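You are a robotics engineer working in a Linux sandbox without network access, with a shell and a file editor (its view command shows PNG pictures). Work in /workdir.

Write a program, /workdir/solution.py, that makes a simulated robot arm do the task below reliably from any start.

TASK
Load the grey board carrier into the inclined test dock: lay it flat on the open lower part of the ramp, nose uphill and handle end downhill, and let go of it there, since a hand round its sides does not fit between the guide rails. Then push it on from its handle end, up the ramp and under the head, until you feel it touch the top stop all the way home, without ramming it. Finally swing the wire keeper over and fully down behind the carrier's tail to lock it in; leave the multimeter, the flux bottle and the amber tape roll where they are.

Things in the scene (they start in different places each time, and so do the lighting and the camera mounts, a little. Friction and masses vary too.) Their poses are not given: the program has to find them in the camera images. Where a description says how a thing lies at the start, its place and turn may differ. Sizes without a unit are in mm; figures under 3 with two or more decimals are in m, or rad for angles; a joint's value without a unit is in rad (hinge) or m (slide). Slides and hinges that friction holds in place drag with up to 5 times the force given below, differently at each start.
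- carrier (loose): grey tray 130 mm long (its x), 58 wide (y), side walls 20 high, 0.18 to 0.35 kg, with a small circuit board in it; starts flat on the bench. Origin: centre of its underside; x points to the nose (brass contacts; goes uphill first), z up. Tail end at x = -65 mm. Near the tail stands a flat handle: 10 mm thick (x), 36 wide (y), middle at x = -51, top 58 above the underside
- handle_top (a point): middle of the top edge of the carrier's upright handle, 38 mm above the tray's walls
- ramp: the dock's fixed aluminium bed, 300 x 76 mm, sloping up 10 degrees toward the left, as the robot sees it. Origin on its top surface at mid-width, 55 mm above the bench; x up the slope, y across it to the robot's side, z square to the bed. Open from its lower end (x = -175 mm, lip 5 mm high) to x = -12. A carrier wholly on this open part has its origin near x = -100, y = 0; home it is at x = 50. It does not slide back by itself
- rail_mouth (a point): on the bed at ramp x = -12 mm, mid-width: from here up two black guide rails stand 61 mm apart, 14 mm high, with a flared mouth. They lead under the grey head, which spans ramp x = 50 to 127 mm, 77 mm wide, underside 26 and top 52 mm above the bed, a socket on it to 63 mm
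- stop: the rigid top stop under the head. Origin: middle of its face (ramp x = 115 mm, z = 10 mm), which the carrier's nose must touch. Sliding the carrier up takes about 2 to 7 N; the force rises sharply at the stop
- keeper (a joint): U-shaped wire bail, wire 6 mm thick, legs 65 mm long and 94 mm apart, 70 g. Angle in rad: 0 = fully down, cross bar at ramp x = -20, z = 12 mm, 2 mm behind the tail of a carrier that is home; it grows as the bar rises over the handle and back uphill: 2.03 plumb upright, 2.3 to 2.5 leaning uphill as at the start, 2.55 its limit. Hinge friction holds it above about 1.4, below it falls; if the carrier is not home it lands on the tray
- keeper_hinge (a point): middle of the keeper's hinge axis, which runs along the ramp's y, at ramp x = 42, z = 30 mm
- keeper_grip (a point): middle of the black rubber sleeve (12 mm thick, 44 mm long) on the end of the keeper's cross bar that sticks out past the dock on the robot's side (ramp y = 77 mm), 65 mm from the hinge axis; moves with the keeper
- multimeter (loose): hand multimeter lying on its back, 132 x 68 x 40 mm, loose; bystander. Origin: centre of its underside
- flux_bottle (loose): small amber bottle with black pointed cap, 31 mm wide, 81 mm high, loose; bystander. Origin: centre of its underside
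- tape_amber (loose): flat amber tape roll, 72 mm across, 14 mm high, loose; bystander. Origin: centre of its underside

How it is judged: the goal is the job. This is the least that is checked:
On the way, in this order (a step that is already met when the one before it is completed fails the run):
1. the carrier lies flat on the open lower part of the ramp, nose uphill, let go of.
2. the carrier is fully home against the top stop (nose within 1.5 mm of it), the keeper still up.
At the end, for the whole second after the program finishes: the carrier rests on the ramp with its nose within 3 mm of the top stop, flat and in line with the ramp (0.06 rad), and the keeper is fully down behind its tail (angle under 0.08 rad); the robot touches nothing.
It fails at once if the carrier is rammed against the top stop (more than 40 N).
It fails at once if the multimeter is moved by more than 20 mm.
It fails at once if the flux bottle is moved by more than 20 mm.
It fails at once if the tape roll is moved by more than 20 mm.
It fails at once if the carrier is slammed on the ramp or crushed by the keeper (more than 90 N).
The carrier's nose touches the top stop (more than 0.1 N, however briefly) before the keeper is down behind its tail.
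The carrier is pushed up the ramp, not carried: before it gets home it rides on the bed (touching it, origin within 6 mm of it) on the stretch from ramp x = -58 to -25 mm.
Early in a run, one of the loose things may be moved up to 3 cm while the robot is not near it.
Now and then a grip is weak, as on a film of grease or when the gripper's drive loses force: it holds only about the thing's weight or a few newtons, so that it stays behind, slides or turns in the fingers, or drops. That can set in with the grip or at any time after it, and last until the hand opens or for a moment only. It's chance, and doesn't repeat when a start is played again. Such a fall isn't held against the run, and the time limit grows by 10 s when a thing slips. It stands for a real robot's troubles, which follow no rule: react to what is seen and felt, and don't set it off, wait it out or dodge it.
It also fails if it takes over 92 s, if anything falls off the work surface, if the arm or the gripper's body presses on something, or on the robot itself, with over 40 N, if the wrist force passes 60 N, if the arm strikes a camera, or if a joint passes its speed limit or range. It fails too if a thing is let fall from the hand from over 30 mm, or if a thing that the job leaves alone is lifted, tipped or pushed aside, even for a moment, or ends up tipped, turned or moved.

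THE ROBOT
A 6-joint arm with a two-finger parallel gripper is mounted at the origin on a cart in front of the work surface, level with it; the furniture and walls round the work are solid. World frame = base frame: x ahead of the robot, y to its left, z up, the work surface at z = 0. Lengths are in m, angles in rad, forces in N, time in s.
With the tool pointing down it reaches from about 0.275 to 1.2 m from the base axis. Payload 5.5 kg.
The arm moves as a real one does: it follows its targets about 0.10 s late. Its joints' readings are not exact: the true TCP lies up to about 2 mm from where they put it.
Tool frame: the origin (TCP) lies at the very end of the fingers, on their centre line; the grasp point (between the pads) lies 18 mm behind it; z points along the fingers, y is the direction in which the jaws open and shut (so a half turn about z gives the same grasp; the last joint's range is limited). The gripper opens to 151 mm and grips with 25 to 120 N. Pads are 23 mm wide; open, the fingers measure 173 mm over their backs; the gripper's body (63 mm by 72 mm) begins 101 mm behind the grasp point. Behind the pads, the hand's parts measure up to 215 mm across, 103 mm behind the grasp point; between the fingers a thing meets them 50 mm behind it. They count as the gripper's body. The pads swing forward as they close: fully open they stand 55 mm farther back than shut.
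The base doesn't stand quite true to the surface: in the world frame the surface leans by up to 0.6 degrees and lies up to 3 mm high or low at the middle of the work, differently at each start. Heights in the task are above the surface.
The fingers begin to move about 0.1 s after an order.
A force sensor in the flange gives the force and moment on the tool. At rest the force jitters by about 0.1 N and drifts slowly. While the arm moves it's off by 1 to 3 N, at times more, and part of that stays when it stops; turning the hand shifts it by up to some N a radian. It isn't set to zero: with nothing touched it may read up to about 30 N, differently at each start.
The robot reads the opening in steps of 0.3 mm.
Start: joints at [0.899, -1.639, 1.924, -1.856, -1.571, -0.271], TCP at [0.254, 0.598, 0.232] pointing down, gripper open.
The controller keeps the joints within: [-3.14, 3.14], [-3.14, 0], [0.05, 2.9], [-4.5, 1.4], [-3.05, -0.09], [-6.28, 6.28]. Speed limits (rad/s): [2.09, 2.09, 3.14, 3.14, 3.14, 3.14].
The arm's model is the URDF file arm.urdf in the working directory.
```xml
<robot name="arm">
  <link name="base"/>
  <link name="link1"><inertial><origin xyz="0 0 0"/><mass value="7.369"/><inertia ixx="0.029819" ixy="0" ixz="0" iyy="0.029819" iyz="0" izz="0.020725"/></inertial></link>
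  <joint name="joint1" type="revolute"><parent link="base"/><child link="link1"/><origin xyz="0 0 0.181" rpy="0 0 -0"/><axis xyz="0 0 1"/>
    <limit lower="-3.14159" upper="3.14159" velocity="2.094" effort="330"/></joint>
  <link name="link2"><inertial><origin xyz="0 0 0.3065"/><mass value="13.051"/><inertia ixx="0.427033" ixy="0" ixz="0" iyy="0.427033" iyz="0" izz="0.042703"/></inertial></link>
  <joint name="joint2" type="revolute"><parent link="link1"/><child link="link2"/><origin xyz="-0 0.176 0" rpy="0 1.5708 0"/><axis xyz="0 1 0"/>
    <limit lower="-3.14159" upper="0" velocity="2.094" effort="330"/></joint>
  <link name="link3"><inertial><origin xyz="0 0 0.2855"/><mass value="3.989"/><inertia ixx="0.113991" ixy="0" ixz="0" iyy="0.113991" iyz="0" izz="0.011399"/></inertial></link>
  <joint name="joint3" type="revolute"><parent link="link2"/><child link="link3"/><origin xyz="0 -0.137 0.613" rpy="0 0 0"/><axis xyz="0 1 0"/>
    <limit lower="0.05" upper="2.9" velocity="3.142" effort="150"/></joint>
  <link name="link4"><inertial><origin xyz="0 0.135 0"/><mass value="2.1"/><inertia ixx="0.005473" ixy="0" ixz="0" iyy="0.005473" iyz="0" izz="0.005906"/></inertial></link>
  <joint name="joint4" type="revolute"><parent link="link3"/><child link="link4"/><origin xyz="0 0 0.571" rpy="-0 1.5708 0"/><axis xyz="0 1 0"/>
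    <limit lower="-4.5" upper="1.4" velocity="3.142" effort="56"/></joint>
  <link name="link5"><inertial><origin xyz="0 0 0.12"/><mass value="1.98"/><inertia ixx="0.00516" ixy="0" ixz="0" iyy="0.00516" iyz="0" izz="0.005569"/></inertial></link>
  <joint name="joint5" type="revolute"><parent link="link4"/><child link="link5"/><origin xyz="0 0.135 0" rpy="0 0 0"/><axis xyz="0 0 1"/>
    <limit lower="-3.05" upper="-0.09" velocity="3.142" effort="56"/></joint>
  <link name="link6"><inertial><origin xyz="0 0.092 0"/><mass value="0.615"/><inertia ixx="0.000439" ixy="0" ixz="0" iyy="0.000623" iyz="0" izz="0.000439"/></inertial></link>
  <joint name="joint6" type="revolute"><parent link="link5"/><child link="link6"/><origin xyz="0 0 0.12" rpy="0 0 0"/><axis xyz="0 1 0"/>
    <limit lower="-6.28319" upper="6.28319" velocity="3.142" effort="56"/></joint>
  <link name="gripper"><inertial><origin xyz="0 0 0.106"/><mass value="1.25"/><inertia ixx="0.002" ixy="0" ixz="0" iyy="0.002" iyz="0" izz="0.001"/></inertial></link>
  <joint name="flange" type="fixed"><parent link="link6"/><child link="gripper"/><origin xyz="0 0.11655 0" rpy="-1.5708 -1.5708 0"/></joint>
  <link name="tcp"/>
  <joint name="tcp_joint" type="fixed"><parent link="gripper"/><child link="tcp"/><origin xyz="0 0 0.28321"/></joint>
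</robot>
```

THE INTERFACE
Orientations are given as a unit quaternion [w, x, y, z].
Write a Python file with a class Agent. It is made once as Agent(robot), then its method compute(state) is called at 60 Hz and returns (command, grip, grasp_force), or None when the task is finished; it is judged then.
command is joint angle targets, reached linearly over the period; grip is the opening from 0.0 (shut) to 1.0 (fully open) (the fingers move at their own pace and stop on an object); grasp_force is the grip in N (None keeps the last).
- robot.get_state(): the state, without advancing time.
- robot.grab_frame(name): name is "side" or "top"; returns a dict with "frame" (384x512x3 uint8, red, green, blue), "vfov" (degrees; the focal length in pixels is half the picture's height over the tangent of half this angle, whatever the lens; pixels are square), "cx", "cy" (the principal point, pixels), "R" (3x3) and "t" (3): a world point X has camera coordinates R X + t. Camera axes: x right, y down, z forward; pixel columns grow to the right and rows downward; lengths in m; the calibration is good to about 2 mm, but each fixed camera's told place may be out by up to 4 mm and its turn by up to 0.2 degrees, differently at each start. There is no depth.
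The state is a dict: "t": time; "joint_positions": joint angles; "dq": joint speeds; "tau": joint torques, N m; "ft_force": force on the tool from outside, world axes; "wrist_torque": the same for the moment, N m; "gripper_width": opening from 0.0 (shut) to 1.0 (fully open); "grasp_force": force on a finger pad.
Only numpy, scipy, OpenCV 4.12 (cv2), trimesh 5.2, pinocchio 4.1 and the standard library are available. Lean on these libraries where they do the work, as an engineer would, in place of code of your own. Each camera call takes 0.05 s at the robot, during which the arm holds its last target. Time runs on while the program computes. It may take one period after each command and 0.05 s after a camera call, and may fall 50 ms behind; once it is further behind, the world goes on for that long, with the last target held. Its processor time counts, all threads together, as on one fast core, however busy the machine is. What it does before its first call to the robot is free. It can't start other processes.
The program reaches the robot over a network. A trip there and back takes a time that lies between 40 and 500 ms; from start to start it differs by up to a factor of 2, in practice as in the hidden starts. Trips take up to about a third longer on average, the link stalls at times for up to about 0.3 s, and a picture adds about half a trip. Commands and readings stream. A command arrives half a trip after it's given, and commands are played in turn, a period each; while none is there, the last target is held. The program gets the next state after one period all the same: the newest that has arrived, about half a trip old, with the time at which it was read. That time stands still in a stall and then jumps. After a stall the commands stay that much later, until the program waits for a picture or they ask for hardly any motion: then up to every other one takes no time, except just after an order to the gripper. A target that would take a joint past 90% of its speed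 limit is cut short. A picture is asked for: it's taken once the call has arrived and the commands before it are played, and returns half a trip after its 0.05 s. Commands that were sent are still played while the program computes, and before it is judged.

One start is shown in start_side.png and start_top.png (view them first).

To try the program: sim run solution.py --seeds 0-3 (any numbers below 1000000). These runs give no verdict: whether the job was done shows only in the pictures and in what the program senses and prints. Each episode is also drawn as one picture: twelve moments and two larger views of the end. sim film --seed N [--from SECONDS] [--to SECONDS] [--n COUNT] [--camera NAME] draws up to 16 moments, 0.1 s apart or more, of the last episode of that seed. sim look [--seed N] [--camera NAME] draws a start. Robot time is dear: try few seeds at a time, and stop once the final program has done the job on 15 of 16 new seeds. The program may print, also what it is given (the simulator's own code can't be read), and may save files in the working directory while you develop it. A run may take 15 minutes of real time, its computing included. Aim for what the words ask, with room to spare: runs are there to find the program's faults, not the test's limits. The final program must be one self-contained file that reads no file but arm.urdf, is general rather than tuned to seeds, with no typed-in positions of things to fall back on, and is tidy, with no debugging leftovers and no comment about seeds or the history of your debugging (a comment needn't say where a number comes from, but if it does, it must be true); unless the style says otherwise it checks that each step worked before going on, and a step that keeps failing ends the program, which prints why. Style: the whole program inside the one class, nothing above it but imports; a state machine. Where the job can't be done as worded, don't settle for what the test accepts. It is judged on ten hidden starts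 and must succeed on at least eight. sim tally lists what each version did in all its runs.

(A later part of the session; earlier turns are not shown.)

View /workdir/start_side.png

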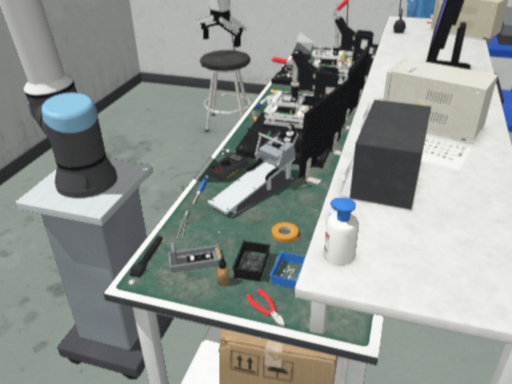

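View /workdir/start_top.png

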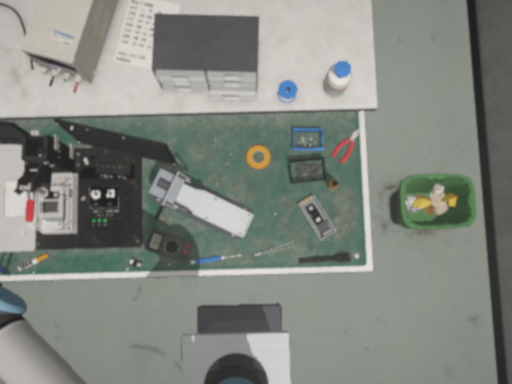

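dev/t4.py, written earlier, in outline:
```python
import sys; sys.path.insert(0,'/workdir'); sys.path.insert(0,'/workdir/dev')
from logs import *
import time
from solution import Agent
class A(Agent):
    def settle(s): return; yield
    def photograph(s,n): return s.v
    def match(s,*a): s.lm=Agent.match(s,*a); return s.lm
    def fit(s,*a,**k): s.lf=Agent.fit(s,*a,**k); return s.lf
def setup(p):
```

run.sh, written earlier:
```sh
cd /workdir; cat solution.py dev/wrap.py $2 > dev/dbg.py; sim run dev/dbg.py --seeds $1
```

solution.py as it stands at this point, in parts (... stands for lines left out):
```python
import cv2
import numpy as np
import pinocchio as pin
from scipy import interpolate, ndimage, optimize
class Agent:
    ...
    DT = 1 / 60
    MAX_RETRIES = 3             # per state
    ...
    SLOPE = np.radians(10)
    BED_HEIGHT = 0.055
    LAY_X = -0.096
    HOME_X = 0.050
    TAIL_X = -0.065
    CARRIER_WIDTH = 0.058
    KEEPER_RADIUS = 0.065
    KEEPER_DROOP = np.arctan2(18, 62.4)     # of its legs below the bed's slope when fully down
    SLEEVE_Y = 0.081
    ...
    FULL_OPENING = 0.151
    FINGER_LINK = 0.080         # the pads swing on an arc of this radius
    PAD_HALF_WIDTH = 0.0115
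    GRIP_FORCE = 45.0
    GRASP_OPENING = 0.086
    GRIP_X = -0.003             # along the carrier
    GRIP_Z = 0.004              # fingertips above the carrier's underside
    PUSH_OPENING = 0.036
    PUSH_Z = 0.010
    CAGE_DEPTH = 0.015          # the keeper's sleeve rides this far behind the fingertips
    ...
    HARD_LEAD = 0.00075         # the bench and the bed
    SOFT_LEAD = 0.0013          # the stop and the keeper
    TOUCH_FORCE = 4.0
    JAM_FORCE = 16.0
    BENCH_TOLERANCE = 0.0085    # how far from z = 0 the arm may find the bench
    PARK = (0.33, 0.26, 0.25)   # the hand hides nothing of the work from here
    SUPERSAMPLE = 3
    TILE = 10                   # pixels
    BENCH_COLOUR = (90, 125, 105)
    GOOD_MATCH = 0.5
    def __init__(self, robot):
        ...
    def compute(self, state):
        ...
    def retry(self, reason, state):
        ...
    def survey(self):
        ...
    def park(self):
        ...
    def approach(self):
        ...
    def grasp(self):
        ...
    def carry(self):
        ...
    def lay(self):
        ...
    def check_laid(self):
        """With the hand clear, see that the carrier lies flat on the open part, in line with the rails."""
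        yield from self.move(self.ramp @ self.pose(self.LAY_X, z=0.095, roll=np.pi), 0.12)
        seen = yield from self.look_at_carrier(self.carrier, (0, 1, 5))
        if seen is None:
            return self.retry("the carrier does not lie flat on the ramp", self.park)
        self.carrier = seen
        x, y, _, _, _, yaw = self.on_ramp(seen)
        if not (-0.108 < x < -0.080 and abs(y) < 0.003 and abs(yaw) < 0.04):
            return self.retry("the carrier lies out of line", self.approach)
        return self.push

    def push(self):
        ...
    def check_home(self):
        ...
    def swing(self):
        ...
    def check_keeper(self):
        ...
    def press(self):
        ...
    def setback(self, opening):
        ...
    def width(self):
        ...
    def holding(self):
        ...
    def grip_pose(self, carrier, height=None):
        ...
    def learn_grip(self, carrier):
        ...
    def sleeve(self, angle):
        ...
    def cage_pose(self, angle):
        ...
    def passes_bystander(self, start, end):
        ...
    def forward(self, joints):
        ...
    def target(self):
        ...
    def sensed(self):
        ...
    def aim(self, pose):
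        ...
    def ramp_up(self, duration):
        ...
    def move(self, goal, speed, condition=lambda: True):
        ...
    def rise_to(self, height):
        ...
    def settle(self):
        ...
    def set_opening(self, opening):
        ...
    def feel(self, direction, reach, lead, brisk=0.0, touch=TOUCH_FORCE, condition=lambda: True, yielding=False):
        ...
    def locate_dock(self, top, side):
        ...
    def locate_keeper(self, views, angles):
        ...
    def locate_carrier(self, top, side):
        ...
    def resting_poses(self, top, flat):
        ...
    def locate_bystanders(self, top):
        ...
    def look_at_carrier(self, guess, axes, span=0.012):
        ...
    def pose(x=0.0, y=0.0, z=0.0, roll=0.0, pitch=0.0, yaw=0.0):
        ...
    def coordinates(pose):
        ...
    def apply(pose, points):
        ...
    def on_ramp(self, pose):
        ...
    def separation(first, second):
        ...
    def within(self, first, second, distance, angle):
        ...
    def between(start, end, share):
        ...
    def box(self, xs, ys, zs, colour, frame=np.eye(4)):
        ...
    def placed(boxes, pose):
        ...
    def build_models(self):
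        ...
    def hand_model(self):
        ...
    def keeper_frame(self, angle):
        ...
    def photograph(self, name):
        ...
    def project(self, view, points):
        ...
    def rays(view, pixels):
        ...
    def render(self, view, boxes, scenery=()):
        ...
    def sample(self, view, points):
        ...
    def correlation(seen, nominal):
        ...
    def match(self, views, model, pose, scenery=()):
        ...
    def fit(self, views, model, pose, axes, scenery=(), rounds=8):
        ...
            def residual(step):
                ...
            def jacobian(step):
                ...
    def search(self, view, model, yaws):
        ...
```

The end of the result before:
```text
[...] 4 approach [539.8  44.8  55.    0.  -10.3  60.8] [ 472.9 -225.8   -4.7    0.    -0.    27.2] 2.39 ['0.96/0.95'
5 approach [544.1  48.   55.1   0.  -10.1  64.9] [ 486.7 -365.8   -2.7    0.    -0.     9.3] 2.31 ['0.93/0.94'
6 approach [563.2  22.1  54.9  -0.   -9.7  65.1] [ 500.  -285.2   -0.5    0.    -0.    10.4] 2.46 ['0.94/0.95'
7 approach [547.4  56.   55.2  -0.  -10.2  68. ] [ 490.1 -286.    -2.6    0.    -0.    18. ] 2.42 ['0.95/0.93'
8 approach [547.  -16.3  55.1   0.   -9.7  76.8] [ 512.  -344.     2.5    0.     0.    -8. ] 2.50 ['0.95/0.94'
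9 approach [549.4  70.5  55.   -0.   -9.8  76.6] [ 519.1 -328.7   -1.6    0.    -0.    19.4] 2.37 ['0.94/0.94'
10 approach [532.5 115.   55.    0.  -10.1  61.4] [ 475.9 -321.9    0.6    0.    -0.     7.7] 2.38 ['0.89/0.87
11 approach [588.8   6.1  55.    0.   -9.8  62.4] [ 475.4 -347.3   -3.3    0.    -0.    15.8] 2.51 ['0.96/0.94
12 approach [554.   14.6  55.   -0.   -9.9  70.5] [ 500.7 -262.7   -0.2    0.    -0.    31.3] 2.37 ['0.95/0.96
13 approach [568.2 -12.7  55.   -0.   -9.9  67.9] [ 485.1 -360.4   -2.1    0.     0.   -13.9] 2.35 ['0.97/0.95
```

```bash
cd /workdir; cat > dev/t5.py <<'E'
from t4 import *
def overlay(a,pose,z=8):
    v=a.v; c=a.project(v,pose[:3,3]).astype(int); x0,y0=c-[36,34]
    im=cv2.resize(v['image'][y0:y0+60,x0:x0+72],None,fx=z,fy=z,interpolation=cv2.INTER_CUBIC); im=(255*(im/255.)**.6).astype(np.uint8); raw=im.copy()
    for P in ([(-65,-29,20),(65,-29,20),(65,29,20),(-65,29,20)],[(-65,29,0),(-65,-29,0),(65,-29,0)],[(-56,18,20),(-56,18,58),(-56,-18,58),(-56,-18,20)]):
        u=(a.project(v,a.apply(pose,np.array(P)/1e3))-[x0,y0]+.5)*z; cv2.polylines(im,[u.astype(np.int32)],len(P)==4,(255,0,0),1)
    return raw,im
if __name__=='__main__':
    S,P=read(3); p=[p for p in P if p[2]=='check_laid'][1]; a=setup(p); o=[]
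    for ax in ((0,1),(0,1,5)):
        run(a.look_at_carrier(a.ramp@a.pose(a.LAY_X),ax)); print(a.on_ramp(a.lf)*U,a.lm); o+=overlay(a,a.lf)
    cv2.imwrite('/tmp/a.png',np.hstack([o[0],o[1],o[3]])[...,::-1])
E
python dev/t5.py
```

View /tmp/a.png

```text
[-95.3  -0.7   0.   -0.    0.    0. ] 0.758537769317627
[-95.2  -0.9  -0.    0.    0.   -3.5] 0.7827864289283752
```

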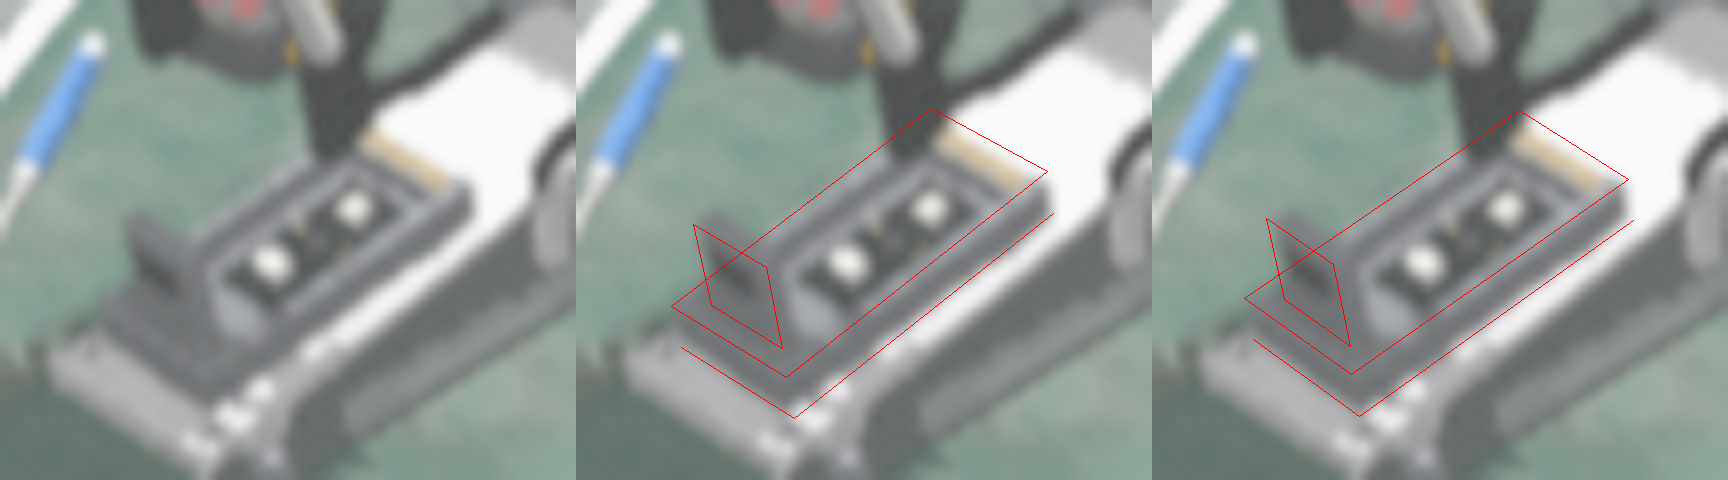

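```bash
cd /workdir; sed -i 's/abs(y) < 0.003 and abs(yaw) < 0.04/abs(y) < 0.003 and abs(yaw) < 0.05/' solution.py; time sh dev/run.sh 5-10
```

```text
seed 5: ran (58.19 s, 4.92 s of it while the program computed)
  peaks (forces smoothed over 0.04 s; joint_speed as a share of its limit): {'wrist_N': 24.83, 'joint_speed': 0.73}
  printed:
    log decb
    0.0 survey off [0. 0. 0.] w151.1
         keeper 2.393 m0.83
         carrier True [88.7 73.9] [ 472.9 -225.8   -4.7    0.    -0.    27.2] [-275.2  -73.7  -10.5   -5.8    8.6  -34. ]
    0.0 approach off [0. 0. 0.] w151.1
         look m0.77 d [ 0.2 -0.3  0.   0.  -0.   0.7] ramp [-275.2  -74.   -10.5   -5.7    8.7  -33.3]
    7.8 grasp off [0. 0. 0.] w86.0
         feel True 4.4s [-279.5  -72.1  -20.3]
         look m0.64 d [-0.3  1.3  0.   0.  -0.   0. ] ramp [-274.7  -72.5  -10.6   -5.8    8.6  -34. ]
    14.9 carry off [ 0.6 -1.1  2.1] w56.7
    16.1 s, 'carry': the carrier slipped out; going to 'approach'.
    16.1 approach off [ 0.6 -1.1  2.1] w0.0
         look m0.83 d [ 0.7 -7.5  0.   0.   0.  -0. ] ramp [-278.2  -79.1  -10.    -5.8    8.6  -34. ]
         look m0.77 d [ 0.   0.6  0.   0.  -0.   0.6] ramp [-277.9  -78.6  -10.    -5.7    8.6  -33.4]
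    17.5 grasp off [ 0.6 -1.1  2.1] w86.0
         feel False 1.7s [-281.   -77.4  -10.9]
         look m0.67 d [-0.2 -0.1  0.   0.  -0.   0. ] ramp [-278.5  -79.1   -9.9   -5.8    8.6  -34. ]
    21.1 carry off [ 0.5 -1.   2.1] w56.5
    23.5 lay off [ 0.5 -1.   2.1] w56.5
         look m0.81 d [ 0.4  2.2  0.  -0.  -0.7  0. ] ramp [-95.6   2.2  16.    0.   -0.7   0. ]
         feel True 4.2s [-98.8   0.1  -3.4]
         look m0.84 d [-1.3 -0.9 -0.   0.  -0.   0. ] ramp [-97.3  -0.9  -0.    0.   -0.    0. ]
    29.2 check_laid off [-0.5 -1.1  0.2] w73.5
         look m0.80 d [-0.5  0.3  0.   0.   0.  -0.3] ramp [-96.5   0.3  -0.    0.    0.   -0.3]
    30.3 push off [-0.5 -1.1  0.2] w74.0
         feel True 8.8s [-24.3   0.3   7.9]
    41.8 check_home off [-0.5 -1.1  0.2] w36.1
         look m0.76 d [ 1.3  0.3  0.   0.  -0.   0. ] ramp [51.3  0.3 -0.   0.  -0.   0. ]
    42.1 swing off [0.6 0.8 0.6] w36.1
    50.0 check_keeper off [0.6 0.8 0.6] w46.0
         keeper 0.006 m0.93
    51.1 press off [0.6 0.8 0.6] w46.0
         feel True 2.0s [-22.4  81.   17.3]
    55.2 check_keeper off [0.6 0.8 0.6] w-0.0
         keeper 0.001 m0.93
    Done at 56.4 s: the carrier is home and the keeper is down.
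    56.4 end off [0.6 0.8 0.6] w-0.0
seed 6: ran (50.47 s, 4.93 s of it while the program computed)
  peaks (forces smoothed over 0.04 s; joint_speed as a share of its limit): {'wrist_N': 17.37, 'joint_speed': 0.72}
  printed:
    log 3ff0
    0.0 survey off [0. 0. 0.] w151.1
         keeper 2.461 m0.80
         carrier True [93.  79.2] [ 500.1 -285.1   -0.6    0.    -0.    10.4] [-310.2  -72.2   -3.1   -8.     5.6  -55.1]
    0.0 approach off [0. 0. 0.] w151.1
         look m0.91 d [22.2 -6.9  0.   0.   0.  -0.3] ramp [-303.1  -94.3   -4.3   -8.     5.6  -55.3]
         look m0.83 d [ 0.8 -0.2  0.   0.  -0.   0. ] ramp [-302.9  -95.1   -4.3   -8.     5.6  -55.3]
    9.2 grasp off [0. 0. 0.] w86.0
         feel True 3.2s [-306.5  -91.9  -14.1]
         look m0.85 d [ 0.7 -3.1  0.   0.  -0.   0. ] ramp [-305.2  -96.7   -3.9   -8.     5.6  -55.3]
    15.0 carry off [-0.5  2.9  2.3] w56.5
    17.7 lay off [-0.5  2.9  2.3] w56.5
         look m0.80 d [-0.7  0.5 -0.   0.   0.1  0. ] ramp [-96.7   0.5  16.   -0.    0.1   0. ]
         feel True 3.5s [-99.7   0.2  -0.5]
         look m0.80 d [-0.8  0.3 -0.  -0.   0.   0. ] ramp [-96.8   0.3   0.   -0.    0.    0. ]
    22.7 check_laid off [-0.5  2.8  3.2] w73.0
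         look m0.85 d [-1.2 -0.4 -0.   0.   0.  -0.2] ramp [-97.2  -0.4  -0.    0.    0.   -0.2]
    23.8 push off [-0.5  2.8  3.2] w74.0
         feel True 7.6s [-28.4  -0.4   7.9]
    34.0 check_home off [-0.5  2.8  3.2] w36.1
         look m0.90 d [-0.3 -0.4  0.  -0.   0.   0. ] ramp [49.7 -0.4 -0.  -0.   0.   0. ]
    34.3 swing off [-1.2  1.   2.9] w36.1
    42.5 check_keeper off [-1.2  1.   2.9] w46.0
         keeper -0.041 m0.93
    43.8 press off [-1.2  1.   2.9] w46.0
         feel True 1.5s [-22.4  81.   17.8]
    47.4 check_keeper off [-1.2  1.   2.9] w-0.0
         keeper -0.038 m0.93
    Done at 48.6 s: the carrier is home and the keeper is down.
    48.6 end off [-1.2  1.   2.9] w-0.0
seed 7: ran (52.3 s, 5.54 s of it while the program computed)
  peaks (forces smoothed over 0.04 s; joint_speed as a share of its limit): {'wrist_N': 20.46, 'joint_speed': 0.73}
  printed:
    log f359
    0.0 survey off [0. 0. 0.] w151.1
         keeper 2.420 m0.79
         carrier True [90.  76.6] [ 490.1 -286.    -2.6    0.    -0.    18. ] [-343.4  -75.3    2.8   -7.8    6.5  -50.4]
    0.0 approach off [0. 0. 0.] w151.1
         look m0.79 d [-15.3  -2.8   0.    0.   -0.    0.9] ramp [-355.2  -65.3    4.9   -7.7    6.6  -49.5]
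         look m0.79 d [ 0.1 -0.2  0.   0.  -0.   0. ] ramp [-355.4  -65.5    4.9   -7.7    6.6  -49.5]
    9.6 grasp off [0. 0. 0.] w86.0
         feel True 4.4s [-359.1  -63.1   -5.7]
         look m0.68 d [-0.  -0.8  0.   0.  -0.   0. ] ramp [-355.9  -65.9    5.    -7.7    6.6  -49.5]
    16.4 carry off [-0.3  0.7  1.4] w56.5
    19.2 lay off [-0.3  0.7  1.4] w56.5
         look m0.67 d [-2.1 -0.8  0.   0.  -0.6  0. ] ramp [-98.1  -0.8  16.    0.   -0.6   0. ]
         feel True 3.3s [-99.    0.   -0.2]
         look m0.69 d [-2.2 -0.8  0.  -0.   0.   0. ] ramp [-98.2  -0.8   0.   -0.    0.    0. ]
    23.9 check_laid off [-1.3  0.3  2.6] w73.0
         look m0.74 d [-0.9  0.   0.   0.   0.  -1.7] ramp [-96.9   0.    0.    0.    0.   -1.7]
    25.0 push off [-1.3  0.3  2.6] w74.0
         feel True 7.5s [-28.7   0.    7.9]
    35.0 check_home off [-1.3  0.3  2.6] w36.1
         look m0.85 d [-0.1  0.6 -0.  -0.   0.   0. ] ramp [49.9  0.6  0.  -0.   0.   0. ]
    35.3 swing off [-2.1 -1.7  2.2] w36.1
    43.1 check_keeper off [-2.1 -1.7  2.2] w46.0
         keeper 0.550 m0.96
    44.4 press off [-2.1 -1.7  2.2] w46.0
         feel True 3.4s [-22.4  81.   17. ]
    49.5 check_keeper off [-2.1 -1.7  2.2] w0.0
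         keeper 0.024 m0.93
    Done at 50.5 s: the carrier is home and the keeper is down.
    50.5 end off [-2.1 -1.7  2.2] w0.0
seed 8: ran (55.03 s, 4.21 s of it while the program computed)
  peaks (forces smoothed over 0.04 s; joint_speed as a share of its limit): {'wrist_N': 18.3, 'joint_speed': 0.73}
  printed:
    log cff2
    0.0 survey off [0. 0. 0.] w151.1
         keeper 2.497 m0.84
         carrier True [90.2 68.2] [ 512.  -343.9    2.4    0.     0.    -8. ] [-331.1  -40.8    2.9   -9.6    0.9  -84.9]
    0.0 approach off [0. 0. 0.] w151.1
         look m0.75 d [15.3  4.4  0.   0.   0.  -0.7] ramp [-325.4  -55.6    1.9   -9.6    0.8  -85.6]
         look m0.76 d [ 0.   1.2  0.   0.  -0.   1.3] ramp [-324.2  -55.6    1.7   -9.6    1.   -84.3]
    8.9 grasp off [0. 0. 0.] w86.0
         feel True 5.0s [-328.3  -52.6  -13.6]
         look m0.80 d [0.3 1.3 0.  0.  0.  0. ] ramp [-324.1  -55.9    1.7   -9.6    0.8  -85.6]
    16.4 carry off [-0.2 -1.2 -3.2] w56.5
    19.1 lay off [-0.2 -1.2 -3.2] w56.5
         look m0.79 d [-0.5 -1.   0.  -0.  -0.7  0. ] ramp [-96.5  -1.   16.   -0.   -0.7   0. ]
         feel True 3.2s [-99.3  -0.1   1.1]
         look m0.79 d [ 0.2 -0.3  0.   0.  -0.   0. ] ramp [-95.8  -0.3   0.    0.   -0.    0. ]
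    24.0 check_laid off [-0.5 -1.6 -0.7] w73.0
         look m0.81 d [-0.7  1.1  0.   0.  -0.   1. ] ramp [-96.7   1.1   0.    0.   -0.    1. ]
    25.2 push off [-0.5 -1.6 -0.7] w74.0
         feel True 8.7s [-26.4   1.1   7.9]
    36.6 check_home off [-0.5 -1.6 -0.7] w36.1
         look m0.84 d [-0.5 -1.2 -0.   0.  -0.   0. ] ramp [49.5 -1.2 -0.   0.  -0.   0. ]
    36.9 swing off [-0.5 -1.5 -0.7] w36.1
    45.2 check_keeper off [-0.5 -1.5 -0.7] w46.0
         keeper 0.522 m0.94
    46.4 press off [-0.5 -1.5 -0.7] w46.0
         feel True 3.7s [-22.4  81.   18. ]
    52.0 check_keeper off [-0.5 -1.5 -0.7] w0.0
         keeper -0.027 m0.90
    Done at 53.0 s: the carrier is home and the keeper is down.
    53.0 end off [-0.5 -1.5 -0.7] w0.0
seed 9: ran (51.77 s, 2.76 s of it while the program computed)
  peaks (forces smoothed over 0.04 s; joint_speed as a share of its limit): {'wrist_N': 15.93, 'joint_speed': 0.71}
  printed:
    log 435b
    0.0 survey off [0. 0. 0.] w151.1
         keeper 2.379 m0.78
         carrier True [89.6 75.5] [ 518.8 -328.9   -1.8    0.    -0.    19.5] [-399.   -62.4   11.3   -8.3    5.3  -57.6]
    0.0 approach off [0. 0. 0.] w151.1
         look m0.87 d [20.9  1.5  0.   0.   0.  -0.4] ramp [-386.7  -79.2    9.2   -8.3    5.2  -58. ]
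         look m0.87 d [ 0.2  0.2  0.   0.   0.  -0.5] ramp [-386.4  -79.3    9.1   -8.4    5.2  -58.5]
    7.0 grasp off [0. 0. 0.] w86.0
         feel True 3.6s [-390.2  -76.7   -1.6]
         look m0.84 d [ 0.7  0.4  0.   0.  -0.   0. ] ramp [-386.   -79.6    9.1   -8.3    5.2  -58. ]
    13.1 carry off [ 0.1 -0.3  1.3] w56.5
    17.3 lay off [ 0.1 -0.3  1.3] w56.5
         look m0.82 d [-3.9 -4.5 -0.   0.  -0.1  0. ] ramp [-99.9  -4.5  16.    0.   -0.1  -0. ]
         feel True 4.2s [-99.7  -0.   -3.1]
         look m0.80 d [-6.4 -6.1 -0.   0.  -0.   0. ] ramp [-102.4   -6.1    0.     0.    -0.     0. ]
    23.1 check_laid off [-6.  -1.7 -0.3] w73.5
         look m0.80 d [ 0.2  0.7  0.   0.  -0.   0.3] ramp [-95.8   0.7   0.    0.   -0.    0.3]
    24.2 push off [-6.  -1.7 -0.3] w74.0
         feel True 8.2s [-25.5   0.7   7.9]
    34.8 check_home off [-6.  -1.7 -0.3] w36.1
         look m0.89 d [-0.5  0.3 -0.   0.  -0.   0. ] ramp [49.5  0.3  0.   0.  -0.   0. ]
    35.1 swing off [-5.8 -0.8 -0.1] w36.1
    43.0 check_keeper off [-5.8 -0.8 -0.1] w46.0
         keeper 0.546 m0.95
    44.1 press off [-5.8 -0.8 -0.1] w46.0
         feel True 3.3s [-22.4  81.   17.1]
    49.1 check_keeper off [-5.8 -0.8 -0.1] w0.0
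         keeper 0.002 m0.90
    Done at 50.1 s: the carrier is home and the keeper is down.
    50.1 end off [-5.8 -0.8 -0.1] w0.0
seed 10: ran (86.82 s, 7.21 s of it while the program computed)
  peaks (forces smoothed over 0.04 s; joint_speed as a share of its limit): {'wrist_N': 16.3, 'joint_speed': 0.72}
  printed:
    log 5740
    0.0 survey off [0. 0. 0.] w151.1
         keeper 2.505 m0.92
         carrier True [86.4 70.3] [ 475.3 -347.3   -3.2    0.    -0.    15.7] [-370.3  -63.3    4.7   -7.1    6.7  -47.1]
    0.0 approach off [0. 0. 0.] w151.1
         look m0.76 d [  1.6 -20.8   0.    0.    0.   -0.5] ramp [-384.1  -78.8    7.1   -7.2    6.6  -47.6]
         look m0.72 d [-0.2  0.   0.   0.   0.  -0.4] ramp [-384.2  -78.6    7.1   -7.2    6.6  -47.9]
    7.5 grasp off [0. 0. 0.] w86.0
         feel True 3.4s [-387.6  -76.6   -1.3]
         look m0.49 d [0.7 3.3 0.  0.  0.  0. ] ramp [-381.2  -77.     6.6   -7.2    6.6  -47.6]
    14.1 s, 'grasp': the fingers did not close on the carrier's sides; going to 'park'.
    14.1 park off [0.  0.  3.7] w84.2
    17.2 survey off [0.  0.  3.7] w86.0
         carrier True [81.6 60. ] [ 481.6 -363.8   -3.1    0.    -0.    14.5] [-381.8  -76.5    6.8   -7.3    6.5  -48.3]
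    17.5 approach off [0.  0.  3.7] w86.0
         look m0.74 d [ 0.1 -0.   0.   0.   0.  -0.7] ramp [-381.7  -76.6    6.8   -7.4    6.4  -49. ]
    21.7 grasp off [0.  0.  3.7] w86.0
         feel False 1.6s [-384.   -74.3    5.7]
         look m0.49 d [1.9 4.  0.  0.  0.  0. ] ramp [-377.6  -75.3    6.1   -7.3    6.5  -48.3]
    26.0 s, 'grasp': the fingers did not close on the carrier's sides; going to 'park'.
    26.0 park off [0.  0.  3.7] w84.2
    29.1 survey off [0.  0.  3.7] w86.0
         carrier True [71.  82.7] [ 481.2 -360.8   -3.2    0.    -0.    13.7] [-379.4  -74.8    6.3   -7.4    6.4  -49.1]
    29.6 approach off [0.  0.  3.7] w86.0
         look m0.76 d [ 0.2 -0.1  0.   0.   0.  -0.9] ramp [-379.4  -75.     6.3   -7.5    6.3  -50. ]
    33.8 grasp off [0.  0.  3.7] w86.0
         feel False 1.7s [-381.6  -72.5    5.2]
         look m0.49 d [1.2 3.7 0.  0.  0.  0. ] ramp [-375.9  -73.2    5.7   -7.4    6.4  -49.1]
    38.2 s, 'grasp': the fingers did not close on the carrier's sides; going to 'park'.
    38.2 park off [0.  0.  3.7] w85.2
    41.3 survey off [0.  0.  3.7] w86.0
         carrier True [85.4 70.3] [ 480.6 -357.8   -3.1    0.    -0.    12.9] [-377.   -72.9    6.    -7.5    6.3  -49.9]
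    41.6 approach off [0.  0.  3.7] w86.0
         look m0.78 d [ 0.  -0.2  0.   0.   0.  -0.7] ramp [-377.2  -73.1    6.    -7.5    6.2  -50.6]
    45.7 grasp off [0.  0.  3.7] w86.0
         feel False 1.6s [-379.2  -70.6    4.9]
         look m0.56 d [ 1.3  2.6  0.   0.  -0.   0. ] ramp [-374.3  -72.2    5.5   -7.5    6.3  -49.9]
    49.5 carry off [ 0.5 -2.4  3.7] w56.5
    52.6 lay off [ 0.5 -2.4  3.7] w56.5
         look m0.77 d [ 0.4  1.   0.  -0.  -0.2  0. ] ramp [-95.6   1.   16.    0.   -0.2  -0. ]
         feel True 4.0s [-100.3   -0.2   -3. ]
         look m0.81 d [-1.2 -1.8  0.   0.  -0.   0. ] ramp [-97.2  -1.8  -0.    0.   -0.    0. ]
    58.1 check_laid off [-1.2 -2.4  2.2] w73.8
         look m0.71 d [-1.4  0.5  0.   0.   0.  -0.3] ramp [-97.4   0.5   0.    0.    0.   -0.3]
    59.2 push off [-1.2 -2.4  2.2] w74.0
         feel True 7.6s [-27.5   0.5   7.9]
    69.4 check_home off [-1.2 -2.4  2.2] w36.1
         look m0.72 d [ 1.2  1.8  0.   0.  -0.   0. ] ramp [51.2  1.8  0.   0.  -0.   0. ]
    69.7 swing off [-1.6 -3.2  2. ] w36.1
    77.7 check_keeper off [-1.6 -3.2  2. ] w46.0
         keeper 0.512 m0.94
    78.8 press off [-1.6 -3.2  2. ] w46.0
         feel True 3.3s [-22.4  81.   17.5]
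    83.9 check_keeper off [-1.6 -3.2  2. ] w0.0
         keeper -0.040 m0.92
    Done at 85.0 s: the carrier is home and the keeper is down.
    85.0 end off [-1.6 -3.2  2. ] w0.0
seed 5 drawn, picture: /workdir/pics/film_26_5.png
seed 6 drawn, picture: /workdir/pics/film_26_6.png
seed 7 drawn, picture: /workdir/pics/film_26_7.png
seed 8 drawn, picture: /workdir/pics/film_26_8.png
seed 9 drawn, picture: /workdir/pics/film_26_9.png
seed 10 drawn, picture: /workdir/pics/film_26_10.png
6 run

real	5m1.424s
user	0m0.044s
sys	0m0.019s
```

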